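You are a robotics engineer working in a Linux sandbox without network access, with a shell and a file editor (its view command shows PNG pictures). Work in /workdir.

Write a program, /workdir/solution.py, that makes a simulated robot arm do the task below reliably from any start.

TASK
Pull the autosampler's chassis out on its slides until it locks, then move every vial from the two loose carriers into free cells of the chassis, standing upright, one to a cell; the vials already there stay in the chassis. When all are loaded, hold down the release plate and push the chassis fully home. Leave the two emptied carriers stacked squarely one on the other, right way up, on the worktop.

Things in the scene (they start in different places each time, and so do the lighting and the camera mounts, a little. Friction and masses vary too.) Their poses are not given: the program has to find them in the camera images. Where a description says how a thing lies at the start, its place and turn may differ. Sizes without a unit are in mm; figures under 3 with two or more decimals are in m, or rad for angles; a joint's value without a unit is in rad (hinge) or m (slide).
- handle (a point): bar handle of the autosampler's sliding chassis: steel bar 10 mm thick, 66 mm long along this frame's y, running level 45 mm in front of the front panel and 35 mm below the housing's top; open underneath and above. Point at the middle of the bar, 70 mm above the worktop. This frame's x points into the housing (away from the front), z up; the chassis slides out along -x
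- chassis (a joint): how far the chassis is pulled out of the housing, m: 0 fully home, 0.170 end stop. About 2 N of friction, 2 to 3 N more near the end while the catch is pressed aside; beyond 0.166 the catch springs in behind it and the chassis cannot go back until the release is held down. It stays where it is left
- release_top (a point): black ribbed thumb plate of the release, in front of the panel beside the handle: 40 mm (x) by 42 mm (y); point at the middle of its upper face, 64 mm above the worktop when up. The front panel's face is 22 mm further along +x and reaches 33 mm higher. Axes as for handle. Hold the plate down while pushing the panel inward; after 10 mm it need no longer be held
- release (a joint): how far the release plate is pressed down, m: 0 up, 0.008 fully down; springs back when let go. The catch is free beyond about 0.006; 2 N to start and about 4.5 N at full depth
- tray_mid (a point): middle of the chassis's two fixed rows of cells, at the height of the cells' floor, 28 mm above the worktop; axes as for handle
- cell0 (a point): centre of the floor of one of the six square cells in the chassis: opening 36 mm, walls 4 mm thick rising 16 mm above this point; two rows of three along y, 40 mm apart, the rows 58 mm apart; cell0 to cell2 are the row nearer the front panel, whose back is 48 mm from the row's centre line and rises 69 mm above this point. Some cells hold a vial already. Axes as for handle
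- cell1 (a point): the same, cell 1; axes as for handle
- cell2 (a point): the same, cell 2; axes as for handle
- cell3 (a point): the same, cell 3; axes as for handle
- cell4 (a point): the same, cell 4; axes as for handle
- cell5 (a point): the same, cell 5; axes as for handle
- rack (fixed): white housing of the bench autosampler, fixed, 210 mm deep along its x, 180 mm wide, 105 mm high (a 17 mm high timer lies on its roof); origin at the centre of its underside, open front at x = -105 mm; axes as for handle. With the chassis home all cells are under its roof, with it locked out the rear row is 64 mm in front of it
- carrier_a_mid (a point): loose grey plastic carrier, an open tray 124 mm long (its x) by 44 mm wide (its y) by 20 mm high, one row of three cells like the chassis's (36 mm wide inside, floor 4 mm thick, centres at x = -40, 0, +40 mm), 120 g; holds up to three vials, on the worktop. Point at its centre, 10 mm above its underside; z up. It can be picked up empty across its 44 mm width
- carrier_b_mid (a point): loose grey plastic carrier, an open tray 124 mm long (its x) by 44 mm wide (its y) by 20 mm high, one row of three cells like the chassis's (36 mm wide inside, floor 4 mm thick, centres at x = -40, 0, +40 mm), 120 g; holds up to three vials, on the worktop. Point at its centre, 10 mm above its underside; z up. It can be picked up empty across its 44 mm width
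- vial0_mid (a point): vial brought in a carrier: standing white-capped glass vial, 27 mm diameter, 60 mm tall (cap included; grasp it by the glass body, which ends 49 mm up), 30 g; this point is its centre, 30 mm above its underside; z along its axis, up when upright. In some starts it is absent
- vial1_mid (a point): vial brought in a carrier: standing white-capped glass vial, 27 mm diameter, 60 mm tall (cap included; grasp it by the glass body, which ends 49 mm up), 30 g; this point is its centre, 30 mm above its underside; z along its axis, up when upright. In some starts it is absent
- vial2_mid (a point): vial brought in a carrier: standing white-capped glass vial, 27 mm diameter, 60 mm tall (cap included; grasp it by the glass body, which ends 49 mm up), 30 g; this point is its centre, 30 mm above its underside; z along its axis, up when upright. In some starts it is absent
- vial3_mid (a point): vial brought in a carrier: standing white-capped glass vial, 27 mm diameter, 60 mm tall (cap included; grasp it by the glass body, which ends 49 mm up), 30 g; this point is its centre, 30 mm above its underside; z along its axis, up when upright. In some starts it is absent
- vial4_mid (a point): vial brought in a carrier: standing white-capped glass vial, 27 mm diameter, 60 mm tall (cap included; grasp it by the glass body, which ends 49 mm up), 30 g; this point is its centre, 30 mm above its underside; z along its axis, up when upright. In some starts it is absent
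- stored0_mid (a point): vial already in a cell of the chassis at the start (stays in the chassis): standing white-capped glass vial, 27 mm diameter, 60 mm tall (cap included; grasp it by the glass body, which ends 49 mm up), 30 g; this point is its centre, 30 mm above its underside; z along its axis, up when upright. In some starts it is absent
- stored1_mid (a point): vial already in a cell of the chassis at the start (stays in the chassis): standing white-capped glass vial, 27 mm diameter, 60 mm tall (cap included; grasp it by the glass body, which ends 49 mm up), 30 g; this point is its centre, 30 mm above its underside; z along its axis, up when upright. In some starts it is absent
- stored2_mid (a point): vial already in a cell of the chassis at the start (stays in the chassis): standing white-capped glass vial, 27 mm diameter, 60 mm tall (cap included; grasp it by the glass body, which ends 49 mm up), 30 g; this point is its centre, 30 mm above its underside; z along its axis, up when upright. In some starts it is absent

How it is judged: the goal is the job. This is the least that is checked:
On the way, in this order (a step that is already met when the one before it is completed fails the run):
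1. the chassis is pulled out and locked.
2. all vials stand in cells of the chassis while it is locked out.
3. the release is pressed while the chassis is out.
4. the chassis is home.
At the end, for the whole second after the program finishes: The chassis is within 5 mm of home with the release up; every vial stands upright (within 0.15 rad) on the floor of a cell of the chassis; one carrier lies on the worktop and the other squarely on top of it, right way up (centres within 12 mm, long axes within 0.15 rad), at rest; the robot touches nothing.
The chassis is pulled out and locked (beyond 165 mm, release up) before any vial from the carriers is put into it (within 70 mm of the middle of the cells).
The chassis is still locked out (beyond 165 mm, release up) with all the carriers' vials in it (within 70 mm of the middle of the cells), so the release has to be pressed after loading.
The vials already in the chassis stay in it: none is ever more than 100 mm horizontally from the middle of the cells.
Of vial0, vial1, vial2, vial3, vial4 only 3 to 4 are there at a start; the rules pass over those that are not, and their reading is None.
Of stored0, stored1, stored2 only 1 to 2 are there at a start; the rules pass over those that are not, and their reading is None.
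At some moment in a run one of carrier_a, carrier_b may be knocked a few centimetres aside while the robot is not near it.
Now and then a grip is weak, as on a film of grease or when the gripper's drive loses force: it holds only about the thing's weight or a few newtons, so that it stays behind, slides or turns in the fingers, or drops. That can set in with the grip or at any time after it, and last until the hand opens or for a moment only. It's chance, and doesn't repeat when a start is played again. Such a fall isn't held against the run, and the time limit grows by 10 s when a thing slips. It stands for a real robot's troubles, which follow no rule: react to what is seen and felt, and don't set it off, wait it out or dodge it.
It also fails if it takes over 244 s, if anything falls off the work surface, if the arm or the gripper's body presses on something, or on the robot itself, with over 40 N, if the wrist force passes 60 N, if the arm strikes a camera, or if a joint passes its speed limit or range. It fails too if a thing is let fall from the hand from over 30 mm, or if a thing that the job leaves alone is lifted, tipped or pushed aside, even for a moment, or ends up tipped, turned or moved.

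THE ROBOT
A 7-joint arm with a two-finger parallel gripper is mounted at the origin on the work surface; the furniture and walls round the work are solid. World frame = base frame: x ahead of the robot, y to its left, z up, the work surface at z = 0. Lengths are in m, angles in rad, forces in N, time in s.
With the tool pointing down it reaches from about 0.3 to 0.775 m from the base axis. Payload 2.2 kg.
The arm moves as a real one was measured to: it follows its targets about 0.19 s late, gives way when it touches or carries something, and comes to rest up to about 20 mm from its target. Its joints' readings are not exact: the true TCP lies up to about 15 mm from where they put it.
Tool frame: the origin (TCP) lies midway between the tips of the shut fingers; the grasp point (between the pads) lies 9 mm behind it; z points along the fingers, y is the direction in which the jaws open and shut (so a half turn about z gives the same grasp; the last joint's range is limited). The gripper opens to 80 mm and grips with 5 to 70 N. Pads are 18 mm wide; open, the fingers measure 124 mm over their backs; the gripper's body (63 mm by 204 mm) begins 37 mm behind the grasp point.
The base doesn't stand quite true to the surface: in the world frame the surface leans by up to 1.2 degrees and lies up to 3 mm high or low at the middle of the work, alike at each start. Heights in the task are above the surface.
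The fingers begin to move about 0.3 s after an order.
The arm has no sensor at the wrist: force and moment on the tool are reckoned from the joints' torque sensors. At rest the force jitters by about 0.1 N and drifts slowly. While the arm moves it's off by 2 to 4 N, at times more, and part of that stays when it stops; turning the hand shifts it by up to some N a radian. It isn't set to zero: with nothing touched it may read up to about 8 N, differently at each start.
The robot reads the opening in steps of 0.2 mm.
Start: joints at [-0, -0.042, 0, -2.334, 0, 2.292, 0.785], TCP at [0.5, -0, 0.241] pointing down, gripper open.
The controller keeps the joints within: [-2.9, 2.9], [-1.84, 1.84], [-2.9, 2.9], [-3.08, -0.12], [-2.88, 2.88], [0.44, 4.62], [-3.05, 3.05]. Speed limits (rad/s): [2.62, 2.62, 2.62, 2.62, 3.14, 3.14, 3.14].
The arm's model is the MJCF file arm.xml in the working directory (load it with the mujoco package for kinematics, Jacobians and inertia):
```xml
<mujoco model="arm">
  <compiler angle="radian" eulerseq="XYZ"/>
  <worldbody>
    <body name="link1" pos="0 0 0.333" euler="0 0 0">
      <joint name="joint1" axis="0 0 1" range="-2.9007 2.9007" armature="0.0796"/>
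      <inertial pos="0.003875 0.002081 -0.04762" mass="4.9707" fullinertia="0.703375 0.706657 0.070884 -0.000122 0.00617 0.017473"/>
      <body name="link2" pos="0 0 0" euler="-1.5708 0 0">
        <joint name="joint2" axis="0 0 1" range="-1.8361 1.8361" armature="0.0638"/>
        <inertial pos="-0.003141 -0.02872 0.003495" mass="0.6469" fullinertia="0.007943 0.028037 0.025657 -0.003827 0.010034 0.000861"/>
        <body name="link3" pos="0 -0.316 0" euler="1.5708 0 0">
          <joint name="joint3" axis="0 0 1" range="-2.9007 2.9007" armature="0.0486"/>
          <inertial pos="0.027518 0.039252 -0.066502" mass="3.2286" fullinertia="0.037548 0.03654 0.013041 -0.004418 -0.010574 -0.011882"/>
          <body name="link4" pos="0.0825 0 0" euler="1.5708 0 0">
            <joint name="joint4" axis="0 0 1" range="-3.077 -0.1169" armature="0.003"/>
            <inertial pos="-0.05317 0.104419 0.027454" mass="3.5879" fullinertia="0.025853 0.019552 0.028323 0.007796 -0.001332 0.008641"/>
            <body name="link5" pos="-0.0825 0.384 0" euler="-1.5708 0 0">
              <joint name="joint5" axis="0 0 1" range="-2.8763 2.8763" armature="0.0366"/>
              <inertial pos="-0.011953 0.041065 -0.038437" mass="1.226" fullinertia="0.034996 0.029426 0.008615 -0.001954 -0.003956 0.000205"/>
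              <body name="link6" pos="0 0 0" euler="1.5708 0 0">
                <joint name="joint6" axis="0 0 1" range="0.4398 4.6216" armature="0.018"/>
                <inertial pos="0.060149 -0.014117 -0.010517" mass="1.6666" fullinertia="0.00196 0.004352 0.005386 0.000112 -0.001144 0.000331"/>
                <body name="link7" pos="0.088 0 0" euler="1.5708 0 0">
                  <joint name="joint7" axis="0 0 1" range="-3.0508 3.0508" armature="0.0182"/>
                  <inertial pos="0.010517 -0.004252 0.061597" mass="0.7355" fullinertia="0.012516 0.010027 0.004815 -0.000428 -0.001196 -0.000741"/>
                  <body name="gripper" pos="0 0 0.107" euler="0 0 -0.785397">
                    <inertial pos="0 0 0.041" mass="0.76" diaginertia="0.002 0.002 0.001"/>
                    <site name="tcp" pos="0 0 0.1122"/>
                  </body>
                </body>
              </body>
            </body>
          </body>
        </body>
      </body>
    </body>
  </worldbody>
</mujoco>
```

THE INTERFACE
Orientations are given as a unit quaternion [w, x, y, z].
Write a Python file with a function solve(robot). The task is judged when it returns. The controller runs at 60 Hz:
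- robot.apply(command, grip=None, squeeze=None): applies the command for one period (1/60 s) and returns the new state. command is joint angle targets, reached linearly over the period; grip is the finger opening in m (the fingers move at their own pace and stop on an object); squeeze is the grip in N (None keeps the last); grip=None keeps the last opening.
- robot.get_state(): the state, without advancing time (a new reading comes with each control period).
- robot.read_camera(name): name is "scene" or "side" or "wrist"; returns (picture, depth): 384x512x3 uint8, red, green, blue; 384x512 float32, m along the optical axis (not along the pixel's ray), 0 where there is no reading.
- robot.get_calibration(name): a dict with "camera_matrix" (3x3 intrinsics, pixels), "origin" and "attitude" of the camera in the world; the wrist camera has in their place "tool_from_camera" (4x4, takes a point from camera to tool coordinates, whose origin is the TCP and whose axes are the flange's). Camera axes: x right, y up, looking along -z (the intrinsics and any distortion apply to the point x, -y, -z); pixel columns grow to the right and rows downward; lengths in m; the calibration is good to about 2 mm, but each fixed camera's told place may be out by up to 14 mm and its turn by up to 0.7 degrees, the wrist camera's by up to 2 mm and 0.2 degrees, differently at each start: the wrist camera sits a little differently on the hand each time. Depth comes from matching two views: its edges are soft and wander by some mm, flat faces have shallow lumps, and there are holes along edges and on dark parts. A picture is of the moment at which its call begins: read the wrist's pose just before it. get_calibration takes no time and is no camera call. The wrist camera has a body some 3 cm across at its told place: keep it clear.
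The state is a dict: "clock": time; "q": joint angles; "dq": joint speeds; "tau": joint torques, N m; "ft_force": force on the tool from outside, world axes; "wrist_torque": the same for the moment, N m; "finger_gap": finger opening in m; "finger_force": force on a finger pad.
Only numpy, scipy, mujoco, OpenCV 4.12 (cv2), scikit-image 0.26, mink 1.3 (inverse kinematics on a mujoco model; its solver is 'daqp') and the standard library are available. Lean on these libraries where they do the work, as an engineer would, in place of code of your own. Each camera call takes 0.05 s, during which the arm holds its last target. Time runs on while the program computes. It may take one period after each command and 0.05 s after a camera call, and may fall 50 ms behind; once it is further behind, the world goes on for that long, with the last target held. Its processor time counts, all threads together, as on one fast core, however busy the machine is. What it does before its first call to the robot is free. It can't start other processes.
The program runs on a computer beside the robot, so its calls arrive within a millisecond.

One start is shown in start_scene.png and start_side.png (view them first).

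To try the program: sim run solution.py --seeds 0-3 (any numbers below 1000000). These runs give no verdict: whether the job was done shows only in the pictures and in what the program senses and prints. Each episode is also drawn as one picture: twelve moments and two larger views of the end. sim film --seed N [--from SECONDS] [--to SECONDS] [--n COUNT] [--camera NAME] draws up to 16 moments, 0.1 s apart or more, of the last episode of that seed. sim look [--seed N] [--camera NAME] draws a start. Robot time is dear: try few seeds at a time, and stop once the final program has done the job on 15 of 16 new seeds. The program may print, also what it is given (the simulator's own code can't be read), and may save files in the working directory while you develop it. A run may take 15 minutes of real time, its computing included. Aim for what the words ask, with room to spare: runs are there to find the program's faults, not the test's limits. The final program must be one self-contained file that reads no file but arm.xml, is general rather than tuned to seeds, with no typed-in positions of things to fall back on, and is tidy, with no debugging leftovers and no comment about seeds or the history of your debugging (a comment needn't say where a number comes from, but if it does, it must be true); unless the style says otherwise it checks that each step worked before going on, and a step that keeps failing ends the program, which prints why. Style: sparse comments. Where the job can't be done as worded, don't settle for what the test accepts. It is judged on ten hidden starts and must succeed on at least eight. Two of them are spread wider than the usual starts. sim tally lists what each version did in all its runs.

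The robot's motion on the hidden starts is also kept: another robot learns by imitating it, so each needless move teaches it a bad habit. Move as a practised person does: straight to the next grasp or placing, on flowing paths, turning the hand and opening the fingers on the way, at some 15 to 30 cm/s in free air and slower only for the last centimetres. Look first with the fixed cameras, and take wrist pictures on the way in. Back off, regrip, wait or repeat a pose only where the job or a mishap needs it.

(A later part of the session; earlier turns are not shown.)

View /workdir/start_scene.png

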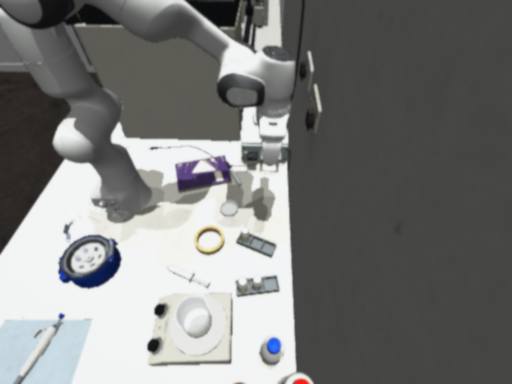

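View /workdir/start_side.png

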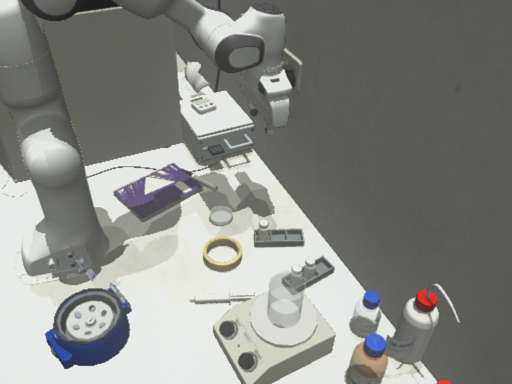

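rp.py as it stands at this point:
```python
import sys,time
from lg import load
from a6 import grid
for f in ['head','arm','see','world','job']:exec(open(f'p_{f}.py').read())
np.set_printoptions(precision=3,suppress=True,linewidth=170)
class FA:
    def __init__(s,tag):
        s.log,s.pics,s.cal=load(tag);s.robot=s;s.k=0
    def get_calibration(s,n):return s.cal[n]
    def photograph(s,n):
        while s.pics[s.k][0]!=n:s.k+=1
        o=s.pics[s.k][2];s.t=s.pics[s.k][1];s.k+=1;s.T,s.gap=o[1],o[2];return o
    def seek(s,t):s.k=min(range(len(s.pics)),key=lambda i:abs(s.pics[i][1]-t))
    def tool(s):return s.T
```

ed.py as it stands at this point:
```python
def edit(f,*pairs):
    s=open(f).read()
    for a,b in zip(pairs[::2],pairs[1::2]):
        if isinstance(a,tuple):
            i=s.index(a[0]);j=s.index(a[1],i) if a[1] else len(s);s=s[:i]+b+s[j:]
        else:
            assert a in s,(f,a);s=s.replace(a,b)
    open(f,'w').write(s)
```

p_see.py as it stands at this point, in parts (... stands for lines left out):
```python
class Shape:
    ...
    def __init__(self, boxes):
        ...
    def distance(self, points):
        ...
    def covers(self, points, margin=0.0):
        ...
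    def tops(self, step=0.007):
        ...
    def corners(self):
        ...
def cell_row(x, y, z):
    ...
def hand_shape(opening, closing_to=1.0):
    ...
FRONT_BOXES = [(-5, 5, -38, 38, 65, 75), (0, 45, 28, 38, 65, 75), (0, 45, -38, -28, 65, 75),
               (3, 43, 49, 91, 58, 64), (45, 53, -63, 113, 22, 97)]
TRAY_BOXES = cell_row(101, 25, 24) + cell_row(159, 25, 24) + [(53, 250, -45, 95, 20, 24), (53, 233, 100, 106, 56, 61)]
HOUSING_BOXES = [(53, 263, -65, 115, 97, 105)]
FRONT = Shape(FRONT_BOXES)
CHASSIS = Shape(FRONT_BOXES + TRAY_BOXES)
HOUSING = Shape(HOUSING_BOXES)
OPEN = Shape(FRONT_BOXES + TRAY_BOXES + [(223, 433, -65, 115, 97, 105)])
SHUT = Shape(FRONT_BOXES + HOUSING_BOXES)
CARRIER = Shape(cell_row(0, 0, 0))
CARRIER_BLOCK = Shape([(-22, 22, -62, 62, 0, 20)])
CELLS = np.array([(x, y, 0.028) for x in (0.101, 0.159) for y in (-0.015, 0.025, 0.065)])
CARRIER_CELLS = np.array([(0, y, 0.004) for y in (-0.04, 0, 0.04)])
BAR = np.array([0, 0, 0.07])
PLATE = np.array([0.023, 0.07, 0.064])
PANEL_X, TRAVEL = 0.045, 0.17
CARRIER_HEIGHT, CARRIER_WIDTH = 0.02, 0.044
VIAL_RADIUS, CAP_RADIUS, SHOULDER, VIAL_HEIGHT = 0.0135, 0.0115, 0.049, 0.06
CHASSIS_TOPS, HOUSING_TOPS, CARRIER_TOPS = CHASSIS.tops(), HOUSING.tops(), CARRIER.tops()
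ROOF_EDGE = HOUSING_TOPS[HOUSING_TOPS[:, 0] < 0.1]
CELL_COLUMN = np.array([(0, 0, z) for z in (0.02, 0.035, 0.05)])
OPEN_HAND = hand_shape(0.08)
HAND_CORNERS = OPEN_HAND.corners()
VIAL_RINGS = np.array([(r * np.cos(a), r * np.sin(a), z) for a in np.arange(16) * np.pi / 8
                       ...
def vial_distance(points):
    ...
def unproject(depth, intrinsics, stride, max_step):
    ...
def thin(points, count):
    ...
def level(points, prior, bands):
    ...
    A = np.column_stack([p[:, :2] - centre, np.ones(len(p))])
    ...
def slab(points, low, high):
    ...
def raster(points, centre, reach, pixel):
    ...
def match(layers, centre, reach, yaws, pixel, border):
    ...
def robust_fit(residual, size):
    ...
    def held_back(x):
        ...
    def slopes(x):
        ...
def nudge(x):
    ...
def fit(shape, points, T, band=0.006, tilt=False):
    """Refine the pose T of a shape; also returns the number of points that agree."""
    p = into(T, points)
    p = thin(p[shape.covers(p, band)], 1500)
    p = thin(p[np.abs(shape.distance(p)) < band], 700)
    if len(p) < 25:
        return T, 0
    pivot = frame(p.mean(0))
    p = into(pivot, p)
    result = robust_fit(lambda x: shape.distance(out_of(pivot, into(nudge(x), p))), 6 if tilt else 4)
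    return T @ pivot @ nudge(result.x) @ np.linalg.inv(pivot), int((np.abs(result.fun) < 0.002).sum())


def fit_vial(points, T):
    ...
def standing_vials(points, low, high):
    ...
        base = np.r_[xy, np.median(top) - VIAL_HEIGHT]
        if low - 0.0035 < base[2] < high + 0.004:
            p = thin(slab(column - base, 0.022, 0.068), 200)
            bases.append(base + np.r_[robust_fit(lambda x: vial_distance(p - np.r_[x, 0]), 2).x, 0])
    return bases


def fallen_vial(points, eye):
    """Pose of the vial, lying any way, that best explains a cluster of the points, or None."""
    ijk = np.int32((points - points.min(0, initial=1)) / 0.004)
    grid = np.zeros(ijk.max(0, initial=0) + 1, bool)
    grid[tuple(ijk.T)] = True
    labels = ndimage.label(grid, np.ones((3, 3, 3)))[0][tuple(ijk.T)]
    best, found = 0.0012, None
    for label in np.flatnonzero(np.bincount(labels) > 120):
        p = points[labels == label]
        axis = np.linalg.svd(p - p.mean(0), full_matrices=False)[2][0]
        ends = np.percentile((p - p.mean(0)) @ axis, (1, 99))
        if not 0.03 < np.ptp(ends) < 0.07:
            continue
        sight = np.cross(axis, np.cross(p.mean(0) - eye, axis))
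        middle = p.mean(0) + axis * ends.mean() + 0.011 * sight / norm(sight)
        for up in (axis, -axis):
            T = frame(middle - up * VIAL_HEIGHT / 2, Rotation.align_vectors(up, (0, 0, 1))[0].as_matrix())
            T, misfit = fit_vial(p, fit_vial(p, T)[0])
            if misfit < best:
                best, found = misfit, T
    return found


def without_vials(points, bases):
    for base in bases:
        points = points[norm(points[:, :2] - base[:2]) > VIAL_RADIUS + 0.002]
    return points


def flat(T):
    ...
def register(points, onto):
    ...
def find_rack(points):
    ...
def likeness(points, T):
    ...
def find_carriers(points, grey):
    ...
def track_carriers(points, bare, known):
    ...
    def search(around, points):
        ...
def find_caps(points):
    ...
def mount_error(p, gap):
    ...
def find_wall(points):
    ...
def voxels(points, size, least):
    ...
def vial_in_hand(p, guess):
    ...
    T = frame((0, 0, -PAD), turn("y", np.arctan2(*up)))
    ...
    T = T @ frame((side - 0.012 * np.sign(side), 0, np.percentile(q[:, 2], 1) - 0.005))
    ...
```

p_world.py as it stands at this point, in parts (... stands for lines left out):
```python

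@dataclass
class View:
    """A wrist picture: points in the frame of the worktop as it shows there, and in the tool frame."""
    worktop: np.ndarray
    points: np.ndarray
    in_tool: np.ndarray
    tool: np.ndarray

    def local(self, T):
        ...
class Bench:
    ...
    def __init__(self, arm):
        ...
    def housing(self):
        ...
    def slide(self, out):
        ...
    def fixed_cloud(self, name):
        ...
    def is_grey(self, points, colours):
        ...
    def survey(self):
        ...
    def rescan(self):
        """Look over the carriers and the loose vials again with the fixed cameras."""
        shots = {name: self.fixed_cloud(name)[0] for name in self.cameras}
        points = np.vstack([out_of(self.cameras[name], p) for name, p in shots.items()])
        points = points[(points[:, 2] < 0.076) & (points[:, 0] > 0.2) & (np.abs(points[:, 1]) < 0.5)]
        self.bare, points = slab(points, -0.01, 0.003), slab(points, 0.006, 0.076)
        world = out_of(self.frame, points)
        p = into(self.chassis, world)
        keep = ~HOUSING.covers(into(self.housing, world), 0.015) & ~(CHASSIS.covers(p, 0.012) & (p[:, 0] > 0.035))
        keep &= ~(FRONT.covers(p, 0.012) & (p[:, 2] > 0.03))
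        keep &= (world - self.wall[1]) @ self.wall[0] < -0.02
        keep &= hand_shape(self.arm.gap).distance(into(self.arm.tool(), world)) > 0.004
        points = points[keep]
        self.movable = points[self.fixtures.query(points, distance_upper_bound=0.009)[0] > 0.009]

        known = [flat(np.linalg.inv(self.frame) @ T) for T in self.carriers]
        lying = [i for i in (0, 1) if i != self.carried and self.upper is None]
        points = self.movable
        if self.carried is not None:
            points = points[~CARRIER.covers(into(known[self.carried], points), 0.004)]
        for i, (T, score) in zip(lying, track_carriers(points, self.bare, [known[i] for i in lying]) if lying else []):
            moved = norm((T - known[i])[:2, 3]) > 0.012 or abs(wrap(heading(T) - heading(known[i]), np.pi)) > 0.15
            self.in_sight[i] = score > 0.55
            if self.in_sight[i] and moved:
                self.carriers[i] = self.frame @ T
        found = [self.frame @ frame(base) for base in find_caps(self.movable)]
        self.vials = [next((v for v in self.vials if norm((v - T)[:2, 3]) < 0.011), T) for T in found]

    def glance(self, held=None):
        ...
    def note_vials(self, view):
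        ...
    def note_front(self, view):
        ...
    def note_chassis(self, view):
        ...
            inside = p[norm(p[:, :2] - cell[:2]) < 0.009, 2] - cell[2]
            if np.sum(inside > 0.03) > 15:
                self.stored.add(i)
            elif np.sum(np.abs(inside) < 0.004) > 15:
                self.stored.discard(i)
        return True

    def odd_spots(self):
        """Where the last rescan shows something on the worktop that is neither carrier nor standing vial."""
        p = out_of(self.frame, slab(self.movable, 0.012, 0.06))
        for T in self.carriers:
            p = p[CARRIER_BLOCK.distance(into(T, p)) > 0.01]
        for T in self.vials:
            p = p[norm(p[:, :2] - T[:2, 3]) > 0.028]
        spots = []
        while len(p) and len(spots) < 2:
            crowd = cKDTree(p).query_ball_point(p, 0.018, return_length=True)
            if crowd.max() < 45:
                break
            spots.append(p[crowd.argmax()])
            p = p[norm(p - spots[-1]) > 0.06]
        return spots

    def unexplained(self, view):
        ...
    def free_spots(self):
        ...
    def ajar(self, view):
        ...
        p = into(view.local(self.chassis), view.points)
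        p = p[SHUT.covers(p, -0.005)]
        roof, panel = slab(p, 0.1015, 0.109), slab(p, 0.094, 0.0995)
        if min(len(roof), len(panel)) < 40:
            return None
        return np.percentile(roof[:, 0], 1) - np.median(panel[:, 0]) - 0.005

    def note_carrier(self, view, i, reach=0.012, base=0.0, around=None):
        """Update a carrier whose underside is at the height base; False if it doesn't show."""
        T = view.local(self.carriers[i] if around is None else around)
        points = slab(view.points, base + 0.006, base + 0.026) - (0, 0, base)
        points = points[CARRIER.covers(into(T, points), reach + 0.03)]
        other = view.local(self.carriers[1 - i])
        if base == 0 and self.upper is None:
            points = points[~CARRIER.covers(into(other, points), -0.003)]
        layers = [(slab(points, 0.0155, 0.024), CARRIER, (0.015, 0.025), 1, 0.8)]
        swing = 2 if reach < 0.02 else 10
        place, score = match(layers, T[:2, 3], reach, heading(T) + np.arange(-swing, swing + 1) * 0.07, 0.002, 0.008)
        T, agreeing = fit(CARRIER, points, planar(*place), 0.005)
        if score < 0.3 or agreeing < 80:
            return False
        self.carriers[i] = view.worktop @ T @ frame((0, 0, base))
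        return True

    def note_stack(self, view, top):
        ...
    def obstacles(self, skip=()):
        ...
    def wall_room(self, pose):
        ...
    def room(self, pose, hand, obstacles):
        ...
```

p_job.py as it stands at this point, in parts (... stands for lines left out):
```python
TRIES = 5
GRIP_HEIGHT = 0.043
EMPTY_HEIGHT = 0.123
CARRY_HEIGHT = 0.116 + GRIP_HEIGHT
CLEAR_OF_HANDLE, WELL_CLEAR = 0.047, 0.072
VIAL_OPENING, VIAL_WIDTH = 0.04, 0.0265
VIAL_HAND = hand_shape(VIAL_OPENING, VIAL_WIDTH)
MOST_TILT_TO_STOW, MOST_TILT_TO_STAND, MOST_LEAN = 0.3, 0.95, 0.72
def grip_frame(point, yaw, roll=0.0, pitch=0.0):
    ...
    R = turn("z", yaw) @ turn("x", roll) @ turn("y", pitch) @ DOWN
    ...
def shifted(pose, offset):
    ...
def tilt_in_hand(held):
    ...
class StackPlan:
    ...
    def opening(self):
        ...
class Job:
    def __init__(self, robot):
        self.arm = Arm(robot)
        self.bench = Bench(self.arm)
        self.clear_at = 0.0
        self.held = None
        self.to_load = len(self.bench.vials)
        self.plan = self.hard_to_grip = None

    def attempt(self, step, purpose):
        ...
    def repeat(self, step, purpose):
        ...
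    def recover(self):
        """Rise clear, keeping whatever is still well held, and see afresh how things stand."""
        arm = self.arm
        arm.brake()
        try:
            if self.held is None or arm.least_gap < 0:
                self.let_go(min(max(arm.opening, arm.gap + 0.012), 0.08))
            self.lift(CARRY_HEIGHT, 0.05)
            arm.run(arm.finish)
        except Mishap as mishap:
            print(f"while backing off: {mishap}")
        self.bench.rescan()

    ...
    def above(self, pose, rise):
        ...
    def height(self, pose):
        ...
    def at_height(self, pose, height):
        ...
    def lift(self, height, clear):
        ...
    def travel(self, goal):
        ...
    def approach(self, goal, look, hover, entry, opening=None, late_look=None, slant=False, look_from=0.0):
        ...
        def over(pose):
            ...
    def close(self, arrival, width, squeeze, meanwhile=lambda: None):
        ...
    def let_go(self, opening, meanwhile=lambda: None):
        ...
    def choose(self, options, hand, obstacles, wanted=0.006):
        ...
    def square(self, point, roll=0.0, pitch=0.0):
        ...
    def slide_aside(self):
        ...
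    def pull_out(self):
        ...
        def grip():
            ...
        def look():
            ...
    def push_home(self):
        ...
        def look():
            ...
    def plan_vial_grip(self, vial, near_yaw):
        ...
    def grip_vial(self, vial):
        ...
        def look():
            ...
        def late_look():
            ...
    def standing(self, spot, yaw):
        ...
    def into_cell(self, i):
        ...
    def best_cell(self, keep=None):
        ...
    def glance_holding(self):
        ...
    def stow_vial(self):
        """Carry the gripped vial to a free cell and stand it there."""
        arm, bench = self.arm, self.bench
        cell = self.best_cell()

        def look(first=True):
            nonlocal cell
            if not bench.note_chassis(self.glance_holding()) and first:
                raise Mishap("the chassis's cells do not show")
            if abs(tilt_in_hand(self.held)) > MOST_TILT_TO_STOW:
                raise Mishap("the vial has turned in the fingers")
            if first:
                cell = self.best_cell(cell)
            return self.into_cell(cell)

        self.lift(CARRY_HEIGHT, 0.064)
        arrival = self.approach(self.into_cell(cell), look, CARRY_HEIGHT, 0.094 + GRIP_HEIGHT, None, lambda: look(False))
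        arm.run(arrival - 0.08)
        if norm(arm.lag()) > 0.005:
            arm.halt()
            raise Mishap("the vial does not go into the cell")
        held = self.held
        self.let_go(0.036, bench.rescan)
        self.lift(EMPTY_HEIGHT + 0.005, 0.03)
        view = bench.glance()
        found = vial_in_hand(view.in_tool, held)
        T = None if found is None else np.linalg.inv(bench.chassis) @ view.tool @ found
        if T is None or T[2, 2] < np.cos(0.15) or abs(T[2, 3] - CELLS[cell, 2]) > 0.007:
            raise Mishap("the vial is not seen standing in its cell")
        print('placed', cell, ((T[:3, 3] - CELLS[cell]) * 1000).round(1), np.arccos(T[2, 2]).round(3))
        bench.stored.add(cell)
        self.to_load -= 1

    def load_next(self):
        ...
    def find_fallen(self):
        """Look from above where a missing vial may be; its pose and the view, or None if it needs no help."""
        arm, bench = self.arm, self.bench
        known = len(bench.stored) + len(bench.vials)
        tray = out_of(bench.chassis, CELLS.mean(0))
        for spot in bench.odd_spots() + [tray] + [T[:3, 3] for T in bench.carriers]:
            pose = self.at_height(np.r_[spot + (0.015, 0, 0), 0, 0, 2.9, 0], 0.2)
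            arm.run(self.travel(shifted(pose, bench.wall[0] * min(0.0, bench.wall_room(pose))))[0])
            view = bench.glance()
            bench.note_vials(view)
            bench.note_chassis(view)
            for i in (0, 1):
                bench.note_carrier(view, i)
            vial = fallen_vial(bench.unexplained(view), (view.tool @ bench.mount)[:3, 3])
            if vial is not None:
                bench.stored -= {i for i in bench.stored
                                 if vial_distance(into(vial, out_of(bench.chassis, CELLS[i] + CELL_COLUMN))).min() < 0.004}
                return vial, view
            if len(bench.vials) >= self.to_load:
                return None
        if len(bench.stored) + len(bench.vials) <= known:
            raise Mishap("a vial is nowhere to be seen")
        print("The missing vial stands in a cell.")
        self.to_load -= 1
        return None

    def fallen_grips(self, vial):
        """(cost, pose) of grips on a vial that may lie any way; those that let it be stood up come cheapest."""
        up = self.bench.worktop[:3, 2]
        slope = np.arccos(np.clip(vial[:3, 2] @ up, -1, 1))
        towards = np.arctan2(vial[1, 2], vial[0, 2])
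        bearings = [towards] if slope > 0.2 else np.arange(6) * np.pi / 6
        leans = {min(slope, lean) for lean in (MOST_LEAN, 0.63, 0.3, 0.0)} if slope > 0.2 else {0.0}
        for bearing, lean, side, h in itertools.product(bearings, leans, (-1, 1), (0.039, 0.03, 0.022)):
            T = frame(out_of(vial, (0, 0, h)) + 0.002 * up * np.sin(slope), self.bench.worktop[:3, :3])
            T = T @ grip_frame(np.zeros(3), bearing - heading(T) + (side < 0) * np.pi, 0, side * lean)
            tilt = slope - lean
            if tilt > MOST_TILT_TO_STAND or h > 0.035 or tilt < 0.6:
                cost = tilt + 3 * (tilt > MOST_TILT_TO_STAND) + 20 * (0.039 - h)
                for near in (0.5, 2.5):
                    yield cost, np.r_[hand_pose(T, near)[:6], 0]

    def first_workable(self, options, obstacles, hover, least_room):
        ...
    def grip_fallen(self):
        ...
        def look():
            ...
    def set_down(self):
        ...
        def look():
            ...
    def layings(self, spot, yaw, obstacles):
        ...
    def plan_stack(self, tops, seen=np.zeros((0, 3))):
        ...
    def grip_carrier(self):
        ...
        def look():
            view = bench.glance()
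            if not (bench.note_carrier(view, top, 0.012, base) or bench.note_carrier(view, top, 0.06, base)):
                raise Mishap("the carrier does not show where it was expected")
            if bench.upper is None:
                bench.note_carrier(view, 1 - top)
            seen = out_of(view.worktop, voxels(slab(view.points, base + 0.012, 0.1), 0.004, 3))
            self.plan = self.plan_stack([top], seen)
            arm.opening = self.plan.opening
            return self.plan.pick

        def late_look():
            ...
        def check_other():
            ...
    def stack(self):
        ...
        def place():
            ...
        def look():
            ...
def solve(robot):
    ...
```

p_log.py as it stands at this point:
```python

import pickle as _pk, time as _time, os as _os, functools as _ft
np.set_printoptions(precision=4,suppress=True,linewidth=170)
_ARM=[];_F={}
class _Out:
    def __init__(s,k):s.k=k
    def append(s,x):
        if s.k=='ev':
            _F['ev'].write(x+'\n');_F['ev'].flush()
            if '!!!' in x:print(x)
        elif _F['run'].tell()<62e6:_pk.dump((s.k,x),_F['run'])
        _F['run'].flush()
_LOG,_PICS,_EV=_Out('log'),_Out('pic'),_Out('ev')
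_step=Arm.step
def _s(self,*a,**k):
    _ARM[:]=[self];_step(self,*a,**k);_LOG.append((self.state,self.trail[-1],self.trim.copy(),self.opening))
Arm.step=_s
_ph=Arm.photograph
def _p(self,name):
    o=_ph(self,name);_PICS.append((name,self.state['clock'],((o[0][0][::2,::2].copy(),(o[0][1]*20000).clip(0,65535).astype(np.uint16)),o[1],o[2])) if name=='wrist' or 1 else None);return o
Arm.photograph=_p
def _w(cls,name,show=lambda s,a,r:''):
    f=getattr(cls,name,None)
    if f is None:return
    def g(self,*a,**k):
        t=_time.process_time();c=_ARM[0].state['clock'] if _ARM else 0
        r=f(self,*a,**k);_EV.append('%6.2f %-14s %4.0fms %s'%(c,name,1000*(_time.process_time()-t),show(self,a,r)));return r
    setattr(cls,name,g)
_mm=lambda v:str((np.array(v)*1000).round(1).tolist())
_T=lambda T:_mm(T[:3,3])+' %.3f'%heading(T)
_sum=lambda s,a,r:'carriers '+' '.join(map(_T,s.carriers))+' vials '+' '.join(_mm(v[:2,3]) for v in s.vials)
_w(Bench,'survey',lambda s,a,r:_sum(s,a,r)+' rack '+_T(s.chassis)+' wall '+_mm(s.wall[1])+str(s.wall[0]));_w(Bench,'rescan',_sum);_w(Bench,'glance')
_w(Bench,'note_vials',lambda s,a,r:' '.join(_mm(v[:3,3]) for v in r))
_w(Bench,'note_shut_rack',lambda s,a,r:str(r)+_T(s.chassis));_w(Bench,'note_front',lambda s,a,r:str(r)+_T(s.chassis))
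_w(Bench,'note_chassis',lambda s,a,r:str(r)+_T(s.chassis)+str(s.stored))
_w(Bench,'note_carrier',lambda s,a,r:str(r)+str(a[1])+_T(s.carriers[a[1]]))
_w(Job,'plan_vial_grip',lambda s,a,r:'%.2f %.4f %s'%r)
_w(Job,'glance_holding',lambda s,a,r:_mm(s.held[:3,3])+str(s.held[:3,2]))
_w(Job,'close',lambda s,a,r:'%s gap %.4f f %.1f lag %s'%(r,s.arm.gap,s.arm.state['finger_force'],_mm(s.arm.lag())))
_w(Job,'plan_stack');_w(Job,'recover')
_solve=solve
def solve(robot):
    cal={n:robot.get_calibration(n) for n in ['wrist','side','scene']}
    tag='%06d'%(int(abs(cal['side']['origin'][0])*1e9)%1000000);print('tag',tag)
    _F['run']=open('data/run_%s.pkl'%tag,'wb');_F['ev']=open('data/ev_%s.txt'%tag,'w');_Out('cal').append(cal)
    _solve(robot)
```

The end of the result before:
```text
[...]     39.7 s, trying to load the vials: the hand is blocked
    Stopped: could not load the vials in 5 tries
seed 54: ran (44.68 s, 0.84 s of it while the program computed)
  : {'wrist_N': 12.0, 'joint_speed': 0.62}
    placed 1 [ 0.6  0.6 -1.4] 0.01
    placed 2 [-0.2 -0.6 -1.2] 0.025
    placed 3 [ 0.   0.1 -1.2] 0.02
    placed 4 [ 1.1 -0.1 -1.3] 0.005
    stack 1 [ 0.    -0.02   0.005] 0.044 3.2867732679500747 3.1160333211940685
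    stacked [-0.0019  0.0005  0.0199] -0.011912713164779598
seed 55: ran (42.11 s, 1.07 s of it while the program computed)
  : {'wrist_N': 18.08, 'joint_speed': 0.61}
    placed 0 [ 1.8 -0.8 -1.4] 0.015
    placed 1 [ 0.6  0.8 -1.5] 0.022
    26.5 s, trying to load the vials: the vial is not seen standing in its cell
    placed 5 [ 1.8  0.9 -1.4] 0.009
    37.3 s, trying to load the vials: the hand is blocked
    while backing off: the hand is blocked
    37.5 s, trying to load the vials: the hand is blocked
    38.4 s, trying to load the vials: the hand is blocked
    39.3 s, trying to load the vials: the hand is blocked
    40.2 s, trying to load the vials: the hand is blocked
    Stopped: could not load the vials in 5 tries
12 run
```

```bash
cd /workdir; f(){ echo == $1; awk -v a=$2 -v b=$3 '$1>=a&&$1<=b' data/ev_$1.txt | grep -v 'glance ' | cut -c1-200; }; f 21 33 41; f 51 30 41; f 42 28 40; grep carrier data/ev_51.txt | cut -c1-120| head -20; python lg.py 21 33 42
cat > t9.py <<'E'
from rp import *
ims=[]
for tag,t in [('21',12.7),('27',30.2),('49',17.5),('52',24.2),('53',12.4),('53',27.0)]:
    a=FA(tag);b=Bench(a);a.seek(t-.02);v=b.glance();p=v.in_tool;p=p[(abs(p[:,1])<.009)];ims.append(grid(p*[1,1,-1],0,2,1,-.01,.01,.01,-.01,W=330,H=400,s=3000))
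cv2.imwrite('pics/t.png',np.hstack(ims))
E
python t9.py
```

View /workdir/pics/t.png

View /workdir/pics/p.png

```text
== 21
 33.39 glance_holding   28ms [1.3, -0.0, 34.3][-0.0215 -0.0101 -0.9997]
 33.46 note_chassis     40ms True[490.0, -41.2, 7.7] 1.489{0, 1, 2, 3, 4}
 34.01 glance_holding   25ms [1.5, 0.2, 34.4][-0.0252 -0.0169 -0.9995]
 34.08 note_chassis     24ms True[490.4, -40.8, 7.5] 1.491{0, 1, 2, 3, 4}
 34.62 rescan           88ms carriers [457.2, -209.5, 7.7] 1.474 [376.8, -285.6, 7.6] 1.659 vials 
 36.12 rescan           80ms carriers [457.2, -209.5, 7.7] 1.474 [376.8, -285.6, 7.6] 1.659 vials 
 36.08 recover          86ms 
 36.61 rescan           80ms carriers [509.1, -225.5, 12.2] 1.474 [376.8, -285.6, 7.6] 1.659 vials 
 36.33 recover         116ms 
 37.56 rescan           78ms carriers [509.1, -225.5, 12.2] 1.474 [376.8, -285.6, 7.6] 1.659 vials 
 37.12 recover         134ms 
 38.49 rescan           94ms carriers [509.1, -225.5, 12.2] 1.474 [376.8, -285.6, 7.6] 1.659 vials 
 38.06 recover         162ms 
 40.15 note_vials       36ms 
 40.15 note_chassis     52ms True[491.0, -44.2, 7.3] 1.491{0, 1, 2, 3, 4, 5}
 40.15 note_carrier      8ms False0[509.1, -225.5, 12.2] 1.474
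 40.15 note_carrier      4ms False1[376.8, -285.6, 7.6] 1.659
 40.95 rescan           83ms carriers [509.1, -225.5, 12.2] 1.474 [376.8, -285.6, 7.6] 1.659 vials 
 40.15 recover         135ms 
== 51
 30.12 plan_stack       43ms 
 31.93 note_carrier     16ms True1[466.1, -233.2, 7.9] 1.837
 31.93 note_carrier     16ms False0[486.4, -322.5, 9.6] 1.728
 31.93 plan_stack       16ms 
 32.56 note_carrier     20ms True1[464.4, -231.8, 7.1] 1.842
 33.09 rescan           63ms carriers [498.3, -318.5, 12.2] 1.729 [464.4, -231.8, 7.1] 1.842 vials 
 32.56 close           159ms None gap 0.0438 f 35.0 lag [-0.0, 0.2, 0.5]
 33.99 note_carrier     20ms False0[498.3, -318.5, 12.2] 1.729
 35.67 note_carrier     28ms True1[497.7, -320.7, 28.9] 1.726
 36.58 rescan           52ms carriers [487.4, -322.0, 8.9] 1.739 [497.7, -320.7, 28.9] 1.726 vials 
 35.67 recover         179ms 
 36.71 plan_stack       12ms 
 36.94 note_carrier     12ms True1[497.9, -322.1, 29.4] 1.722
 36.94 plan_stack       16ms 
 37.58 note_carrier     12ms True1[497.8, -320.2, 29.2] 1.726
 38.11 rescan           49ms carriers [487.4, -322.0, 8.9] 1.739 [497.8, -320.2, 29.2] 1.726 vials 
 37.58 close           146ms None gap 0.0438 f 35.0 lag [0.1, -0.2, 0.8]
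 40.17 note_carrier     32ms True1[486.0, -322.1, 28.7] 1.741
== 42
 28.71 plan_stack       40ms 
 30.12 note_carrier     19ms True0[478.4, -146.5, 7.5] 1.926
 30.12 note_carrier      4ms False1[469.6, -297.9, 11.6] 1.935
 30.12 plan_stack       30ms 
 30.76 note_carrier     20ms True0[476.9, -146.3, 6.8] 1.931
 31.29 rescan           54ms carriers [476.9, -146.3, 6.8] 1.931 [525.5, -341.9, 14.5] 1.935 vials 
 30.76 close           154ms None gap 0.0438 f 34.9 lag [0.2, 0.8, 0.6]
 32.62 note_carrier     20ms False1[525.5, -341.9, 14.5] 1.935
 34.27 note_carrier     24ms True0[525.6, -343.9, 28.2] 1.921
 35.16 rescan           43ms carriers [525.6, -343.9, 28.2] 1.921 [517.2, -346.8, 8.2] 1.917 vials 
 34.27 recover         150ms 
 35.29 plan_stack       38ms 
 35.61 note_carrier     19ms True0[525.8, -344.9, 28.5] 1.917
 35.61 plan_stack       40ms 
 36.29 note_carrier     12ms True0[525.1, -343.2, 28.2] 1.920
 36.83 rescan           51ms carriers [525.1, -343.2, 28.2] 1.920 [517.2, -346.8, 8.2] 1.917 vials 
 36.29 close           151ms None gap 0.0438 f 35.0 lag [-0.0, 0.0, 0.8]
 38.89 note_carrier     28ms True0[516.8, -346.1, 28.0] 1.918
  0.00 survey          524ms carriers [497.9, -323.9, 12.3] 1.700 [469.9, -232.0, 9.6] 1.900 vials [452.7, -331.8] [531.
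  6.58 rescan           86ms carriers [497.9, -323.9, 12.3] 1.700 [469.9, -232.0, 9.6] 1.900 vials [452.7, -331.8] [531.
  8.60 note_carrier     13ms True1[464.6, -231.8, 8.2] 1.841
 12.34 rescan           94ms carriers [497.9, -323.9, 12.3] 1.700 [464.6, -231.8, 8.2] 1.841 vials [452.7, -331.8] [531.
 15.04 note_carrier     16ms True0[487.3, -324.4, 10.6] 1.723
 19.02 rescan           88ms carriers [487.3, -324.4, 10.6] 1.723 [476.5, -223.8, 9.7] 1.842 vials [446.5, -333.1]
 21.81 note_carrier     20ms True0[486.4, -322.5, 9.6] 1.728
 25.84 rescan           77ms carriers [486.4, -322.5, 9.6] 1.728 [476.5, -223.8, 9.7] 1.842 vials 
 31.93 note_carrier     16ms True1[466.1, -233.2, 7.9] 1.837
 31.93 note_carrier     16ms False0[486.4, -322.5, 9.6] 1.728
 32.56 note_carrier     20ms True1[464.4, -231.8, 7.1] 1.842
 33.09 rescan           63ms carriers [498.3, -318.5, 12.2] 1.729 [464.4, -231.8, 7.1] 1.842 vials 
 33.99 note_carrier     20ms False0[498.3, -318.5, 12.2] 1.729
 35.67 note_carrier     28ms True1[497.7, -320.7, 28.9] 1.726
 36.58 rescan           52ms carriers [487.4, -322.0, 8.9] 1.739 [497.7, -320.7, 28.9] 1.726 vials 
 36.94 note_carrier     12ms True1[497.9, -322.1, 29.4] 1.722
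 37.58 note_carrier     12ms True1[497.8, -320.2, 29.2] 1.726
 38.11 rescan           49ms carriers [487.4, -322.0, 8.9] 1.739 [497.8, -320.2, 29.2] 1.726 vials 
 40.17 note_carrier     32ms True1[486.0, -322.1, 28.7] 1.741
```

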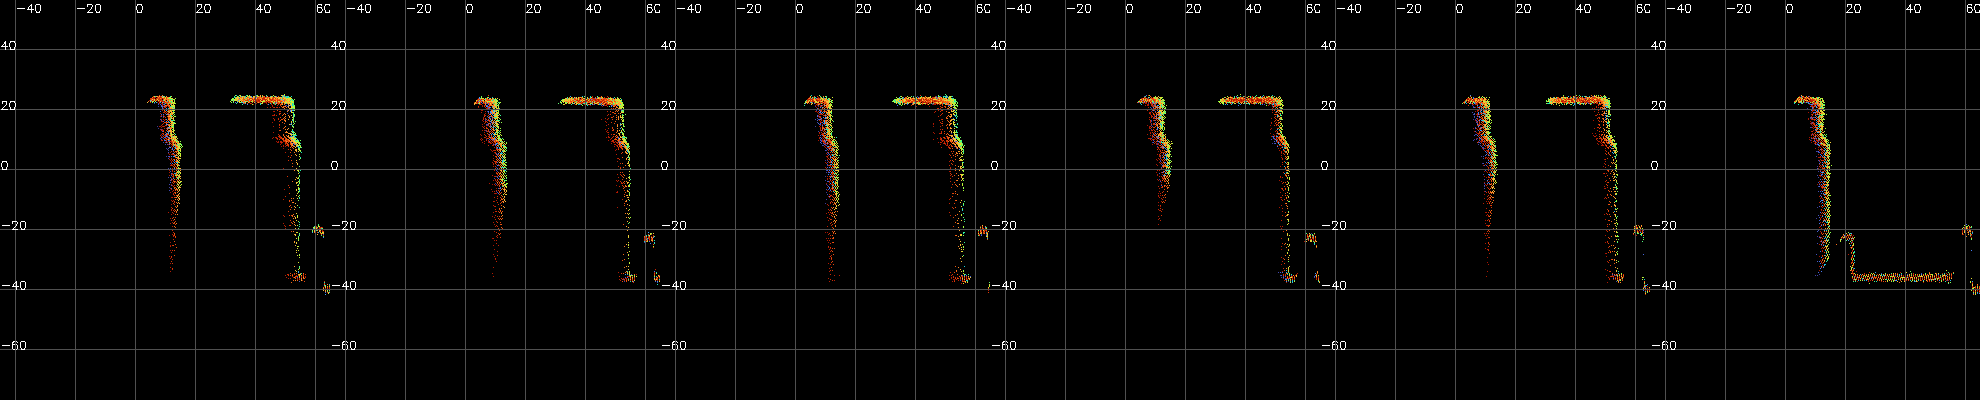

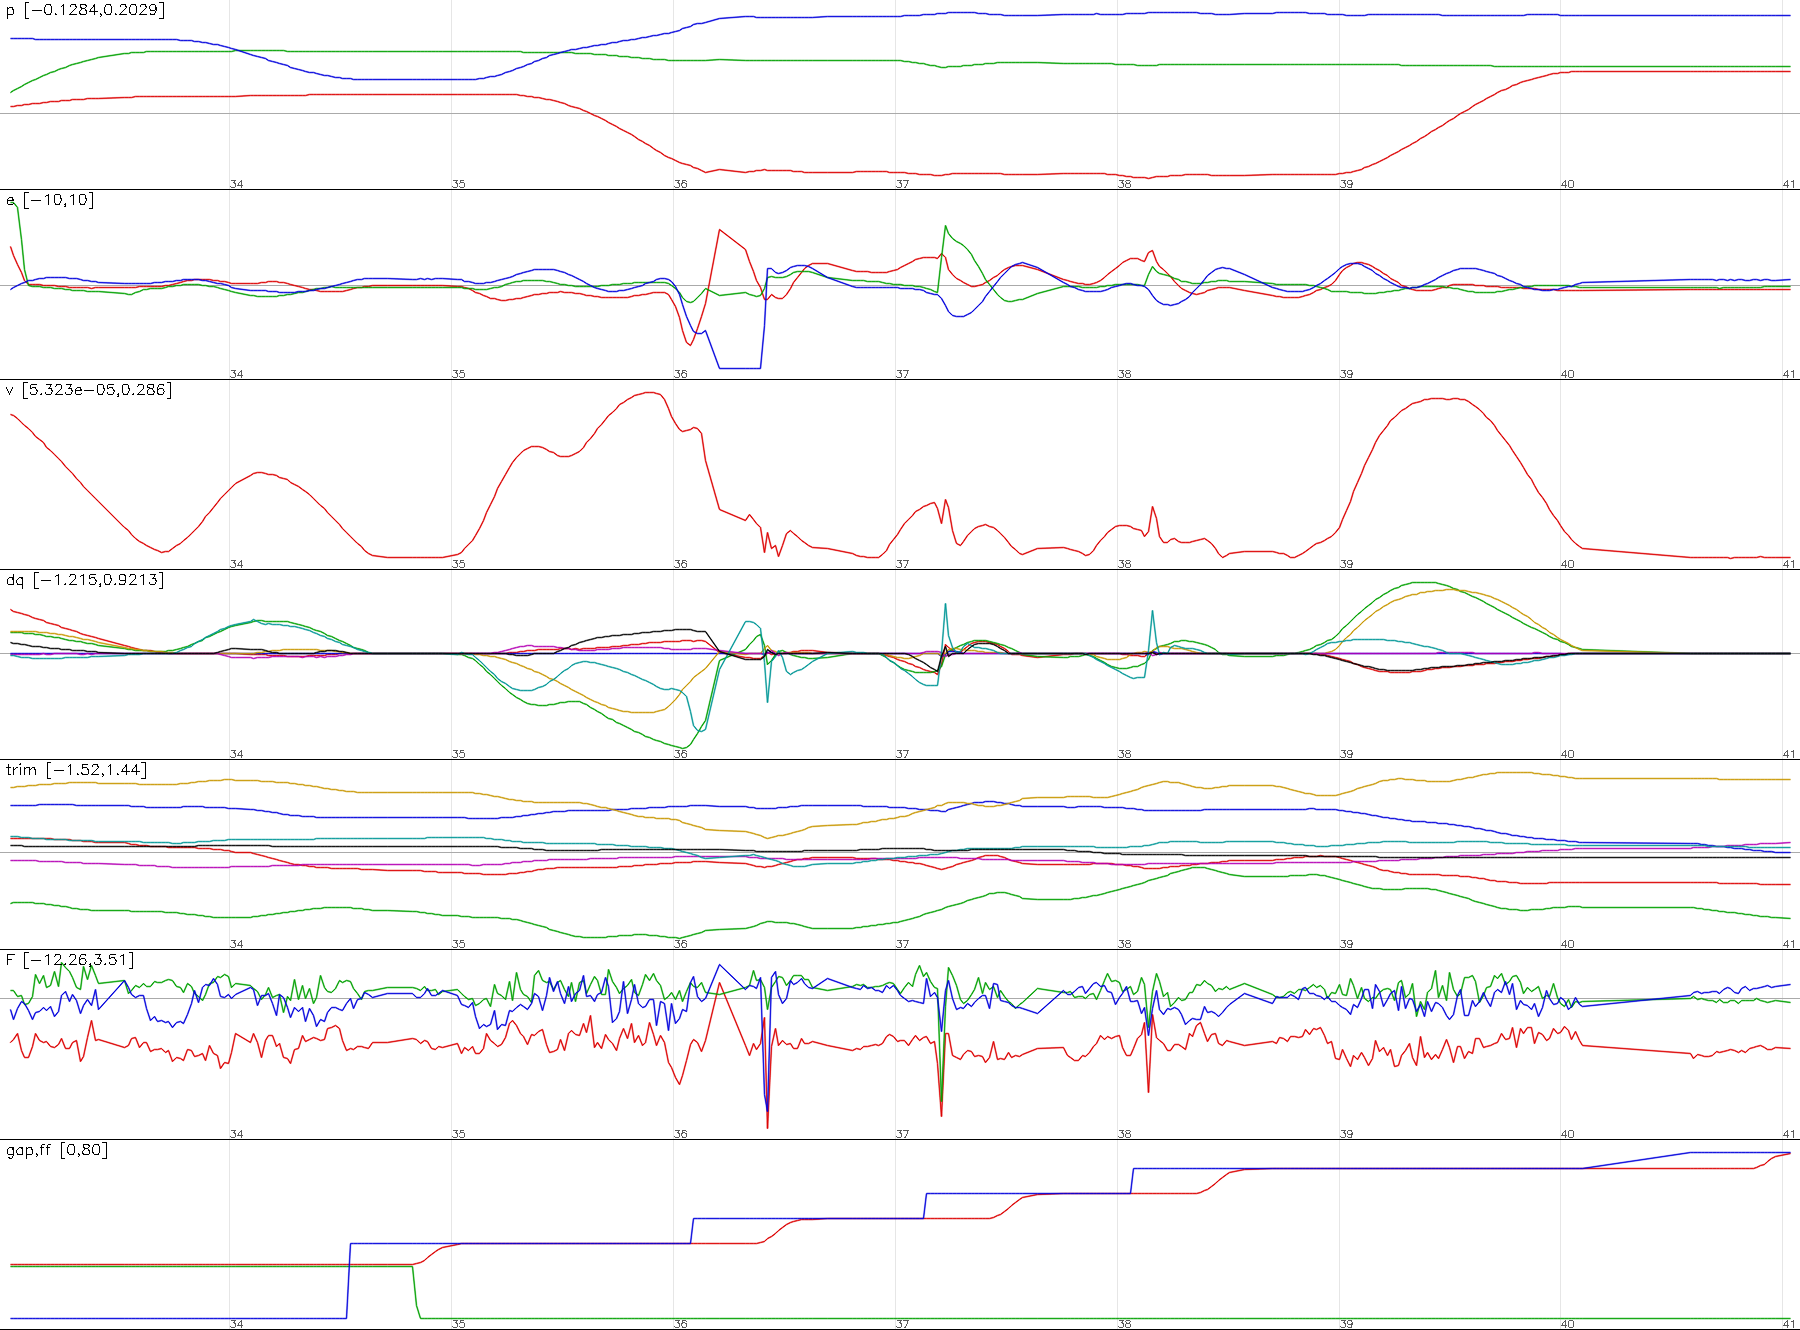

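```bash
cd /workdir; python - <<'E'
from ed import edit
edit('p_see.py',"def fallen_vial(points, eye):\n    \"\"\"Pose of the vial, lying any way, that best explains a cluster of the points, or None.\"\"\"","def fallen_vials(points, eye):\n    \"\"\"Poses of the vials, lying any way, that clusters of the points show; the best fit first.\"\"\"",
"    best, found = 0.0012, None\n","    found = []\n",
("        for up in (axis, -axis):","def without_vials"),'''        guesses = [frame(middle - up * VIAL_HEIGHT / 2, Rotation.align_vectors(up, (0, 0, 1))[0].as_matrix())
                   for up in (axis, -axis)]
        found.append(min((fit_vial(p, fit_vial(p, T)[0]) for T in guesses), key=lambda f: f[1]))
    return [T for T, misfit in sorted(found, key=lambda f: f[1]) if misfit < 0.0012]


''')
edit('p_world.py',"> 0.012 or abs(wrap(heading(T) - heading(known[i]), np.pi)) > 0.15","> 0.017 or abs(wrap(heading(T) - heading(known[i]), np.pi)) > 0.17",
"i, reach=0.012, base","i, reach=0.016, base","        if score < 0.3 or agreeing < 80:\n            return False\n",'''        p = into(T, points)
        p = p[CARRIER.covers(p, 0.007)]
        glimpsed = reach < 0.02 and score > 0.08 and np.sum(np.abs(CARRIER.distance(p)) < 0.002) > 0.8 * len(p)
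        DBG[:]=[score,agreeing,np.mean(np.abs(CARRIER.distance(p)) < 0.002) if len(p) else 0]
        if agreeing < 80 or not (score > 0.3 or glimpsed):
            return False
''',"    def odd_spots(",'''    def stands_in(self, view, cell):
        """Whether the view shows a vial upright on the floor of the cell."""
        p = into(self.chassis @ frame(CELLS[cell]), out_of(view.worktop, view.points))
        p = slab(p[norm(p[:, :2]) < 0.021], 0.02, 0.09)
        if len(p) < 40:
            return False
        T, misfit = fit_vial(p, np.eye(4))
        cap = into(T, p)
        cap = cap[(norm(cap[:, :2]) < CAP_RADIUS - 0.001) & (np.abs(cap[:, 2] - VIAL_HEIGHT) < 0.002)]
        DBG[:]=[*(T[:3,3]*1000).round(1),np.arccos(T[2,2]),misfit*1000,len(cap)]
        return misfit < 0.0015 and len(cap) >= 4 and T[2, 2] > np.cos(0.15) and abs(T[2, 3]) < 0.005

    def is_at_rest(self, vial):
        """Whether a vial of that pose stands as it should, in the chassis or outside it."""
        T = np.linalg.inv(self.chassis) @ vial
        return T[2, 2] > np.cos(0.15) and (norm(CELLS - T[:3, 3]).min() < 0.009 or T[2, 3] < 0.01)

    def odd_spots(''',"crowd.max() < 45","crowd.max() < 70","@dataclass\nclass View","DBG=[]\n@dataclass\nclass View")
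edit('p_job.py',("        held = self.held\n        self.let_go(0.036","        bench.stored.add(cell)"),'''        self.let_go(0.036, bench.rescan)
        self.lift(EMPTY_HEIGHT + 0.005, 0.03)
        if not bench.stands_in(bench.glance(), cell):
            raise Mishap("the vial is not seen standing in its cell")
''',"        self.to_load -= 1\n\n    def load_next","        self.counted, self.to_load = len(bench.stored), self.to_load - 1\n\n    def load_next",
"                cell = self.best_cell(cell)\n","                cell, self.counted = self.best_cell(cell), len(bench.stored)\n",
"        self.to_load = len(self.bench.vials)\n","        self.to_load, self.counted = len(self.bench.vials), 1\n",
("        known = len(bench.stored) + len","    def fallen_grips"),'''        tray = out_of(bench.chassis, CELLS.mean(0))
        for spot in bench.odd_spots() + [tray] + [T[:3, 3] for T in bench.carriers]:
            spot = spot * max(1.0, 0.36 / norm(spot[:2]))
            pose = self.at_height(np.r_[spot + (0.015, 0, 0), 0, 0, 2.9, 0], 0.2)
            pose[5] += min(0.0, last_joint(pose) + 2.8)
            arm.run(self.travel(shifted(pose, bench.wall[0] * min(0.0, bench.wall_room(pose))))[0])
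            view = bench.glance()
            bench.note_vials(view)
            bench.note_chassis(view)
            for i in (0, 1):
                bench.note_carrier(view, i)
            for vial in fallen_vials(bench.unexplained(view), (view.tool @ bench.mount)[:3, 3]):
                if not bench.is_at_rest(vial):
                    columns = {i: into(vial, out_of(bench.chassis, CELLS[i] + CELL_COLUMN)) for i in bench.stored}
                    bench.stored = {i for i, p in columns.items() if vial_distance(p).min() > 0.004}
                    return vial, view
            if len(bench.vials) >= self.to_load:
                return None
            if spot is not None and len(bench.stored) > self.counted and norm(spot - tray) < 0.001:
                self.counted, self.to_load = len(bench.stored), self.to_load - 1
                return None
        raise Mishap("a vial is nowhere to be seen")

'''.replace("spot is not None and ",""),
"            if self.held is None or arm.least_gap < 0:\n                self.let_go(min(max(arm.opening, arm.gap + 0.012), 0.08))","            if self.held is None or arm.least_gap < 0:\n                self.let_go(arm.opening or min(arm.gap + 0.012, 0.08))",
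"bench.note_carrier(view, top, 0.012, base)","bench.note_carrier(view, top, base=base)")
edit('p_log.py',"str(r)+str(a[1])+_T(s.carriers[a[1]]))","str(r)+str(a[1])+_T(s.carriers[a[1]])+str(np.round(DBG,2)));_w(Bench,'stands_in',lambda s,a,r:str(r)+str(a[1])+str(np.round(DBG,2)));_w(Bench,'odd_spots',lambda s,a,r:str(r))")
E
cat > t9.py <<'E'
from rp import *
for tag,t,i,T in [('51',33.99,0,(.4983,-.3185,1.729)),('42',32.62,1,(.5255,-.3419,1.935))]:
    a=FA(tag);b=Bench(a);a.seek(t);b.carriers[i]=frame((T[0],T[1],.011),b.frame[:3,:3])@planar(0,0,T[2]);b.worktop=b.frame
    v=b.glance((CARRIER_BLOCK.distance,np.linalg.inv(grip_frame((0,0 if tag=='51' else -.02,.014),np.pi/2))));print(b.note_carrier(v,i),DBG,b.carriers[i][:3,3],heading(b.carriers[i]))
for tag,t,c in [('21',12.7,1),('27',30.2,3),('49',17.5,1),('52',24.2,3),('53',12.4,1),('53',27.0,4)]:
    a=FA(tag);b=Bench(a);b.slide(TRAVEL);a.seek(t-1.2)
    while a.pics[a.k][0]!='wrist':a.k-=1
    v=b.glance();b.note_chassis(v);b.note_chassis(v);a.seek(t-.02);v=b.glance();print([(c,np.round(DBG,2)) for c in range(6) if b.stands_in(v,c)],b.stored)
E
python t9.py
```

```text
True [0.2516087293624878, 579, np.float64(0.9995655951346655)] [ 0.488 -0.321  0.01 ] 1.719254070567382
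True [0.2417963296175003, 659, np.float64(0.9890689785148888)] [ 0.512 -0.347  0.01 ] 1.9364920529932124
[(1, array([  0.5 ,   1.1 ,  -1.3 ,   0.01,   0.43, 395.  ])), (2, array([  -2.5 ,    0.9 ,   -1.1 ,    0.01,    0.43, 1938.  ]))] {2}
[(3, array([  0.6 ,   1.  ,  -1.2 ,   0.04,   0.43, 312.  ])), (4, array([   0.8 ,    1.3 ,   -1.  ,    0.03,    0.49, 1872.  ]))] {0, 1, 2, 4}
[(1, array([  0.5 ,  -3.1 ,  -0.6 ,   0.02,   0.41, 378.  ])), (2, array([  -2.2 ,   -1.1 ,   -0.7 ,    0.03,    0.44, 1951.  ]))] {2}
[(3, array([  0.9 ,   0.4 ,  -1.2 ,   0.03,   0.45, 391.  ])), (4, array([   1.2 ,    1.  ,   -1.1 ,    0.02,    0.45, 1817.  ]))] {0, 1, 2, 4}
[(1, array([ -0.5 ,   0.2 ,  -1.2 ,   0.02,   0.43, 361.  ])), (2, array([  -1.3 ,    0.8 ,   -1.  ,    0.02,    0.47, 1828.  ]))] {2}
[(4, array([  0.5 ,   1.8 ,  -1.3 ,   0.01,   0.4 , 492.  ]))] {0, 1, 2}
```

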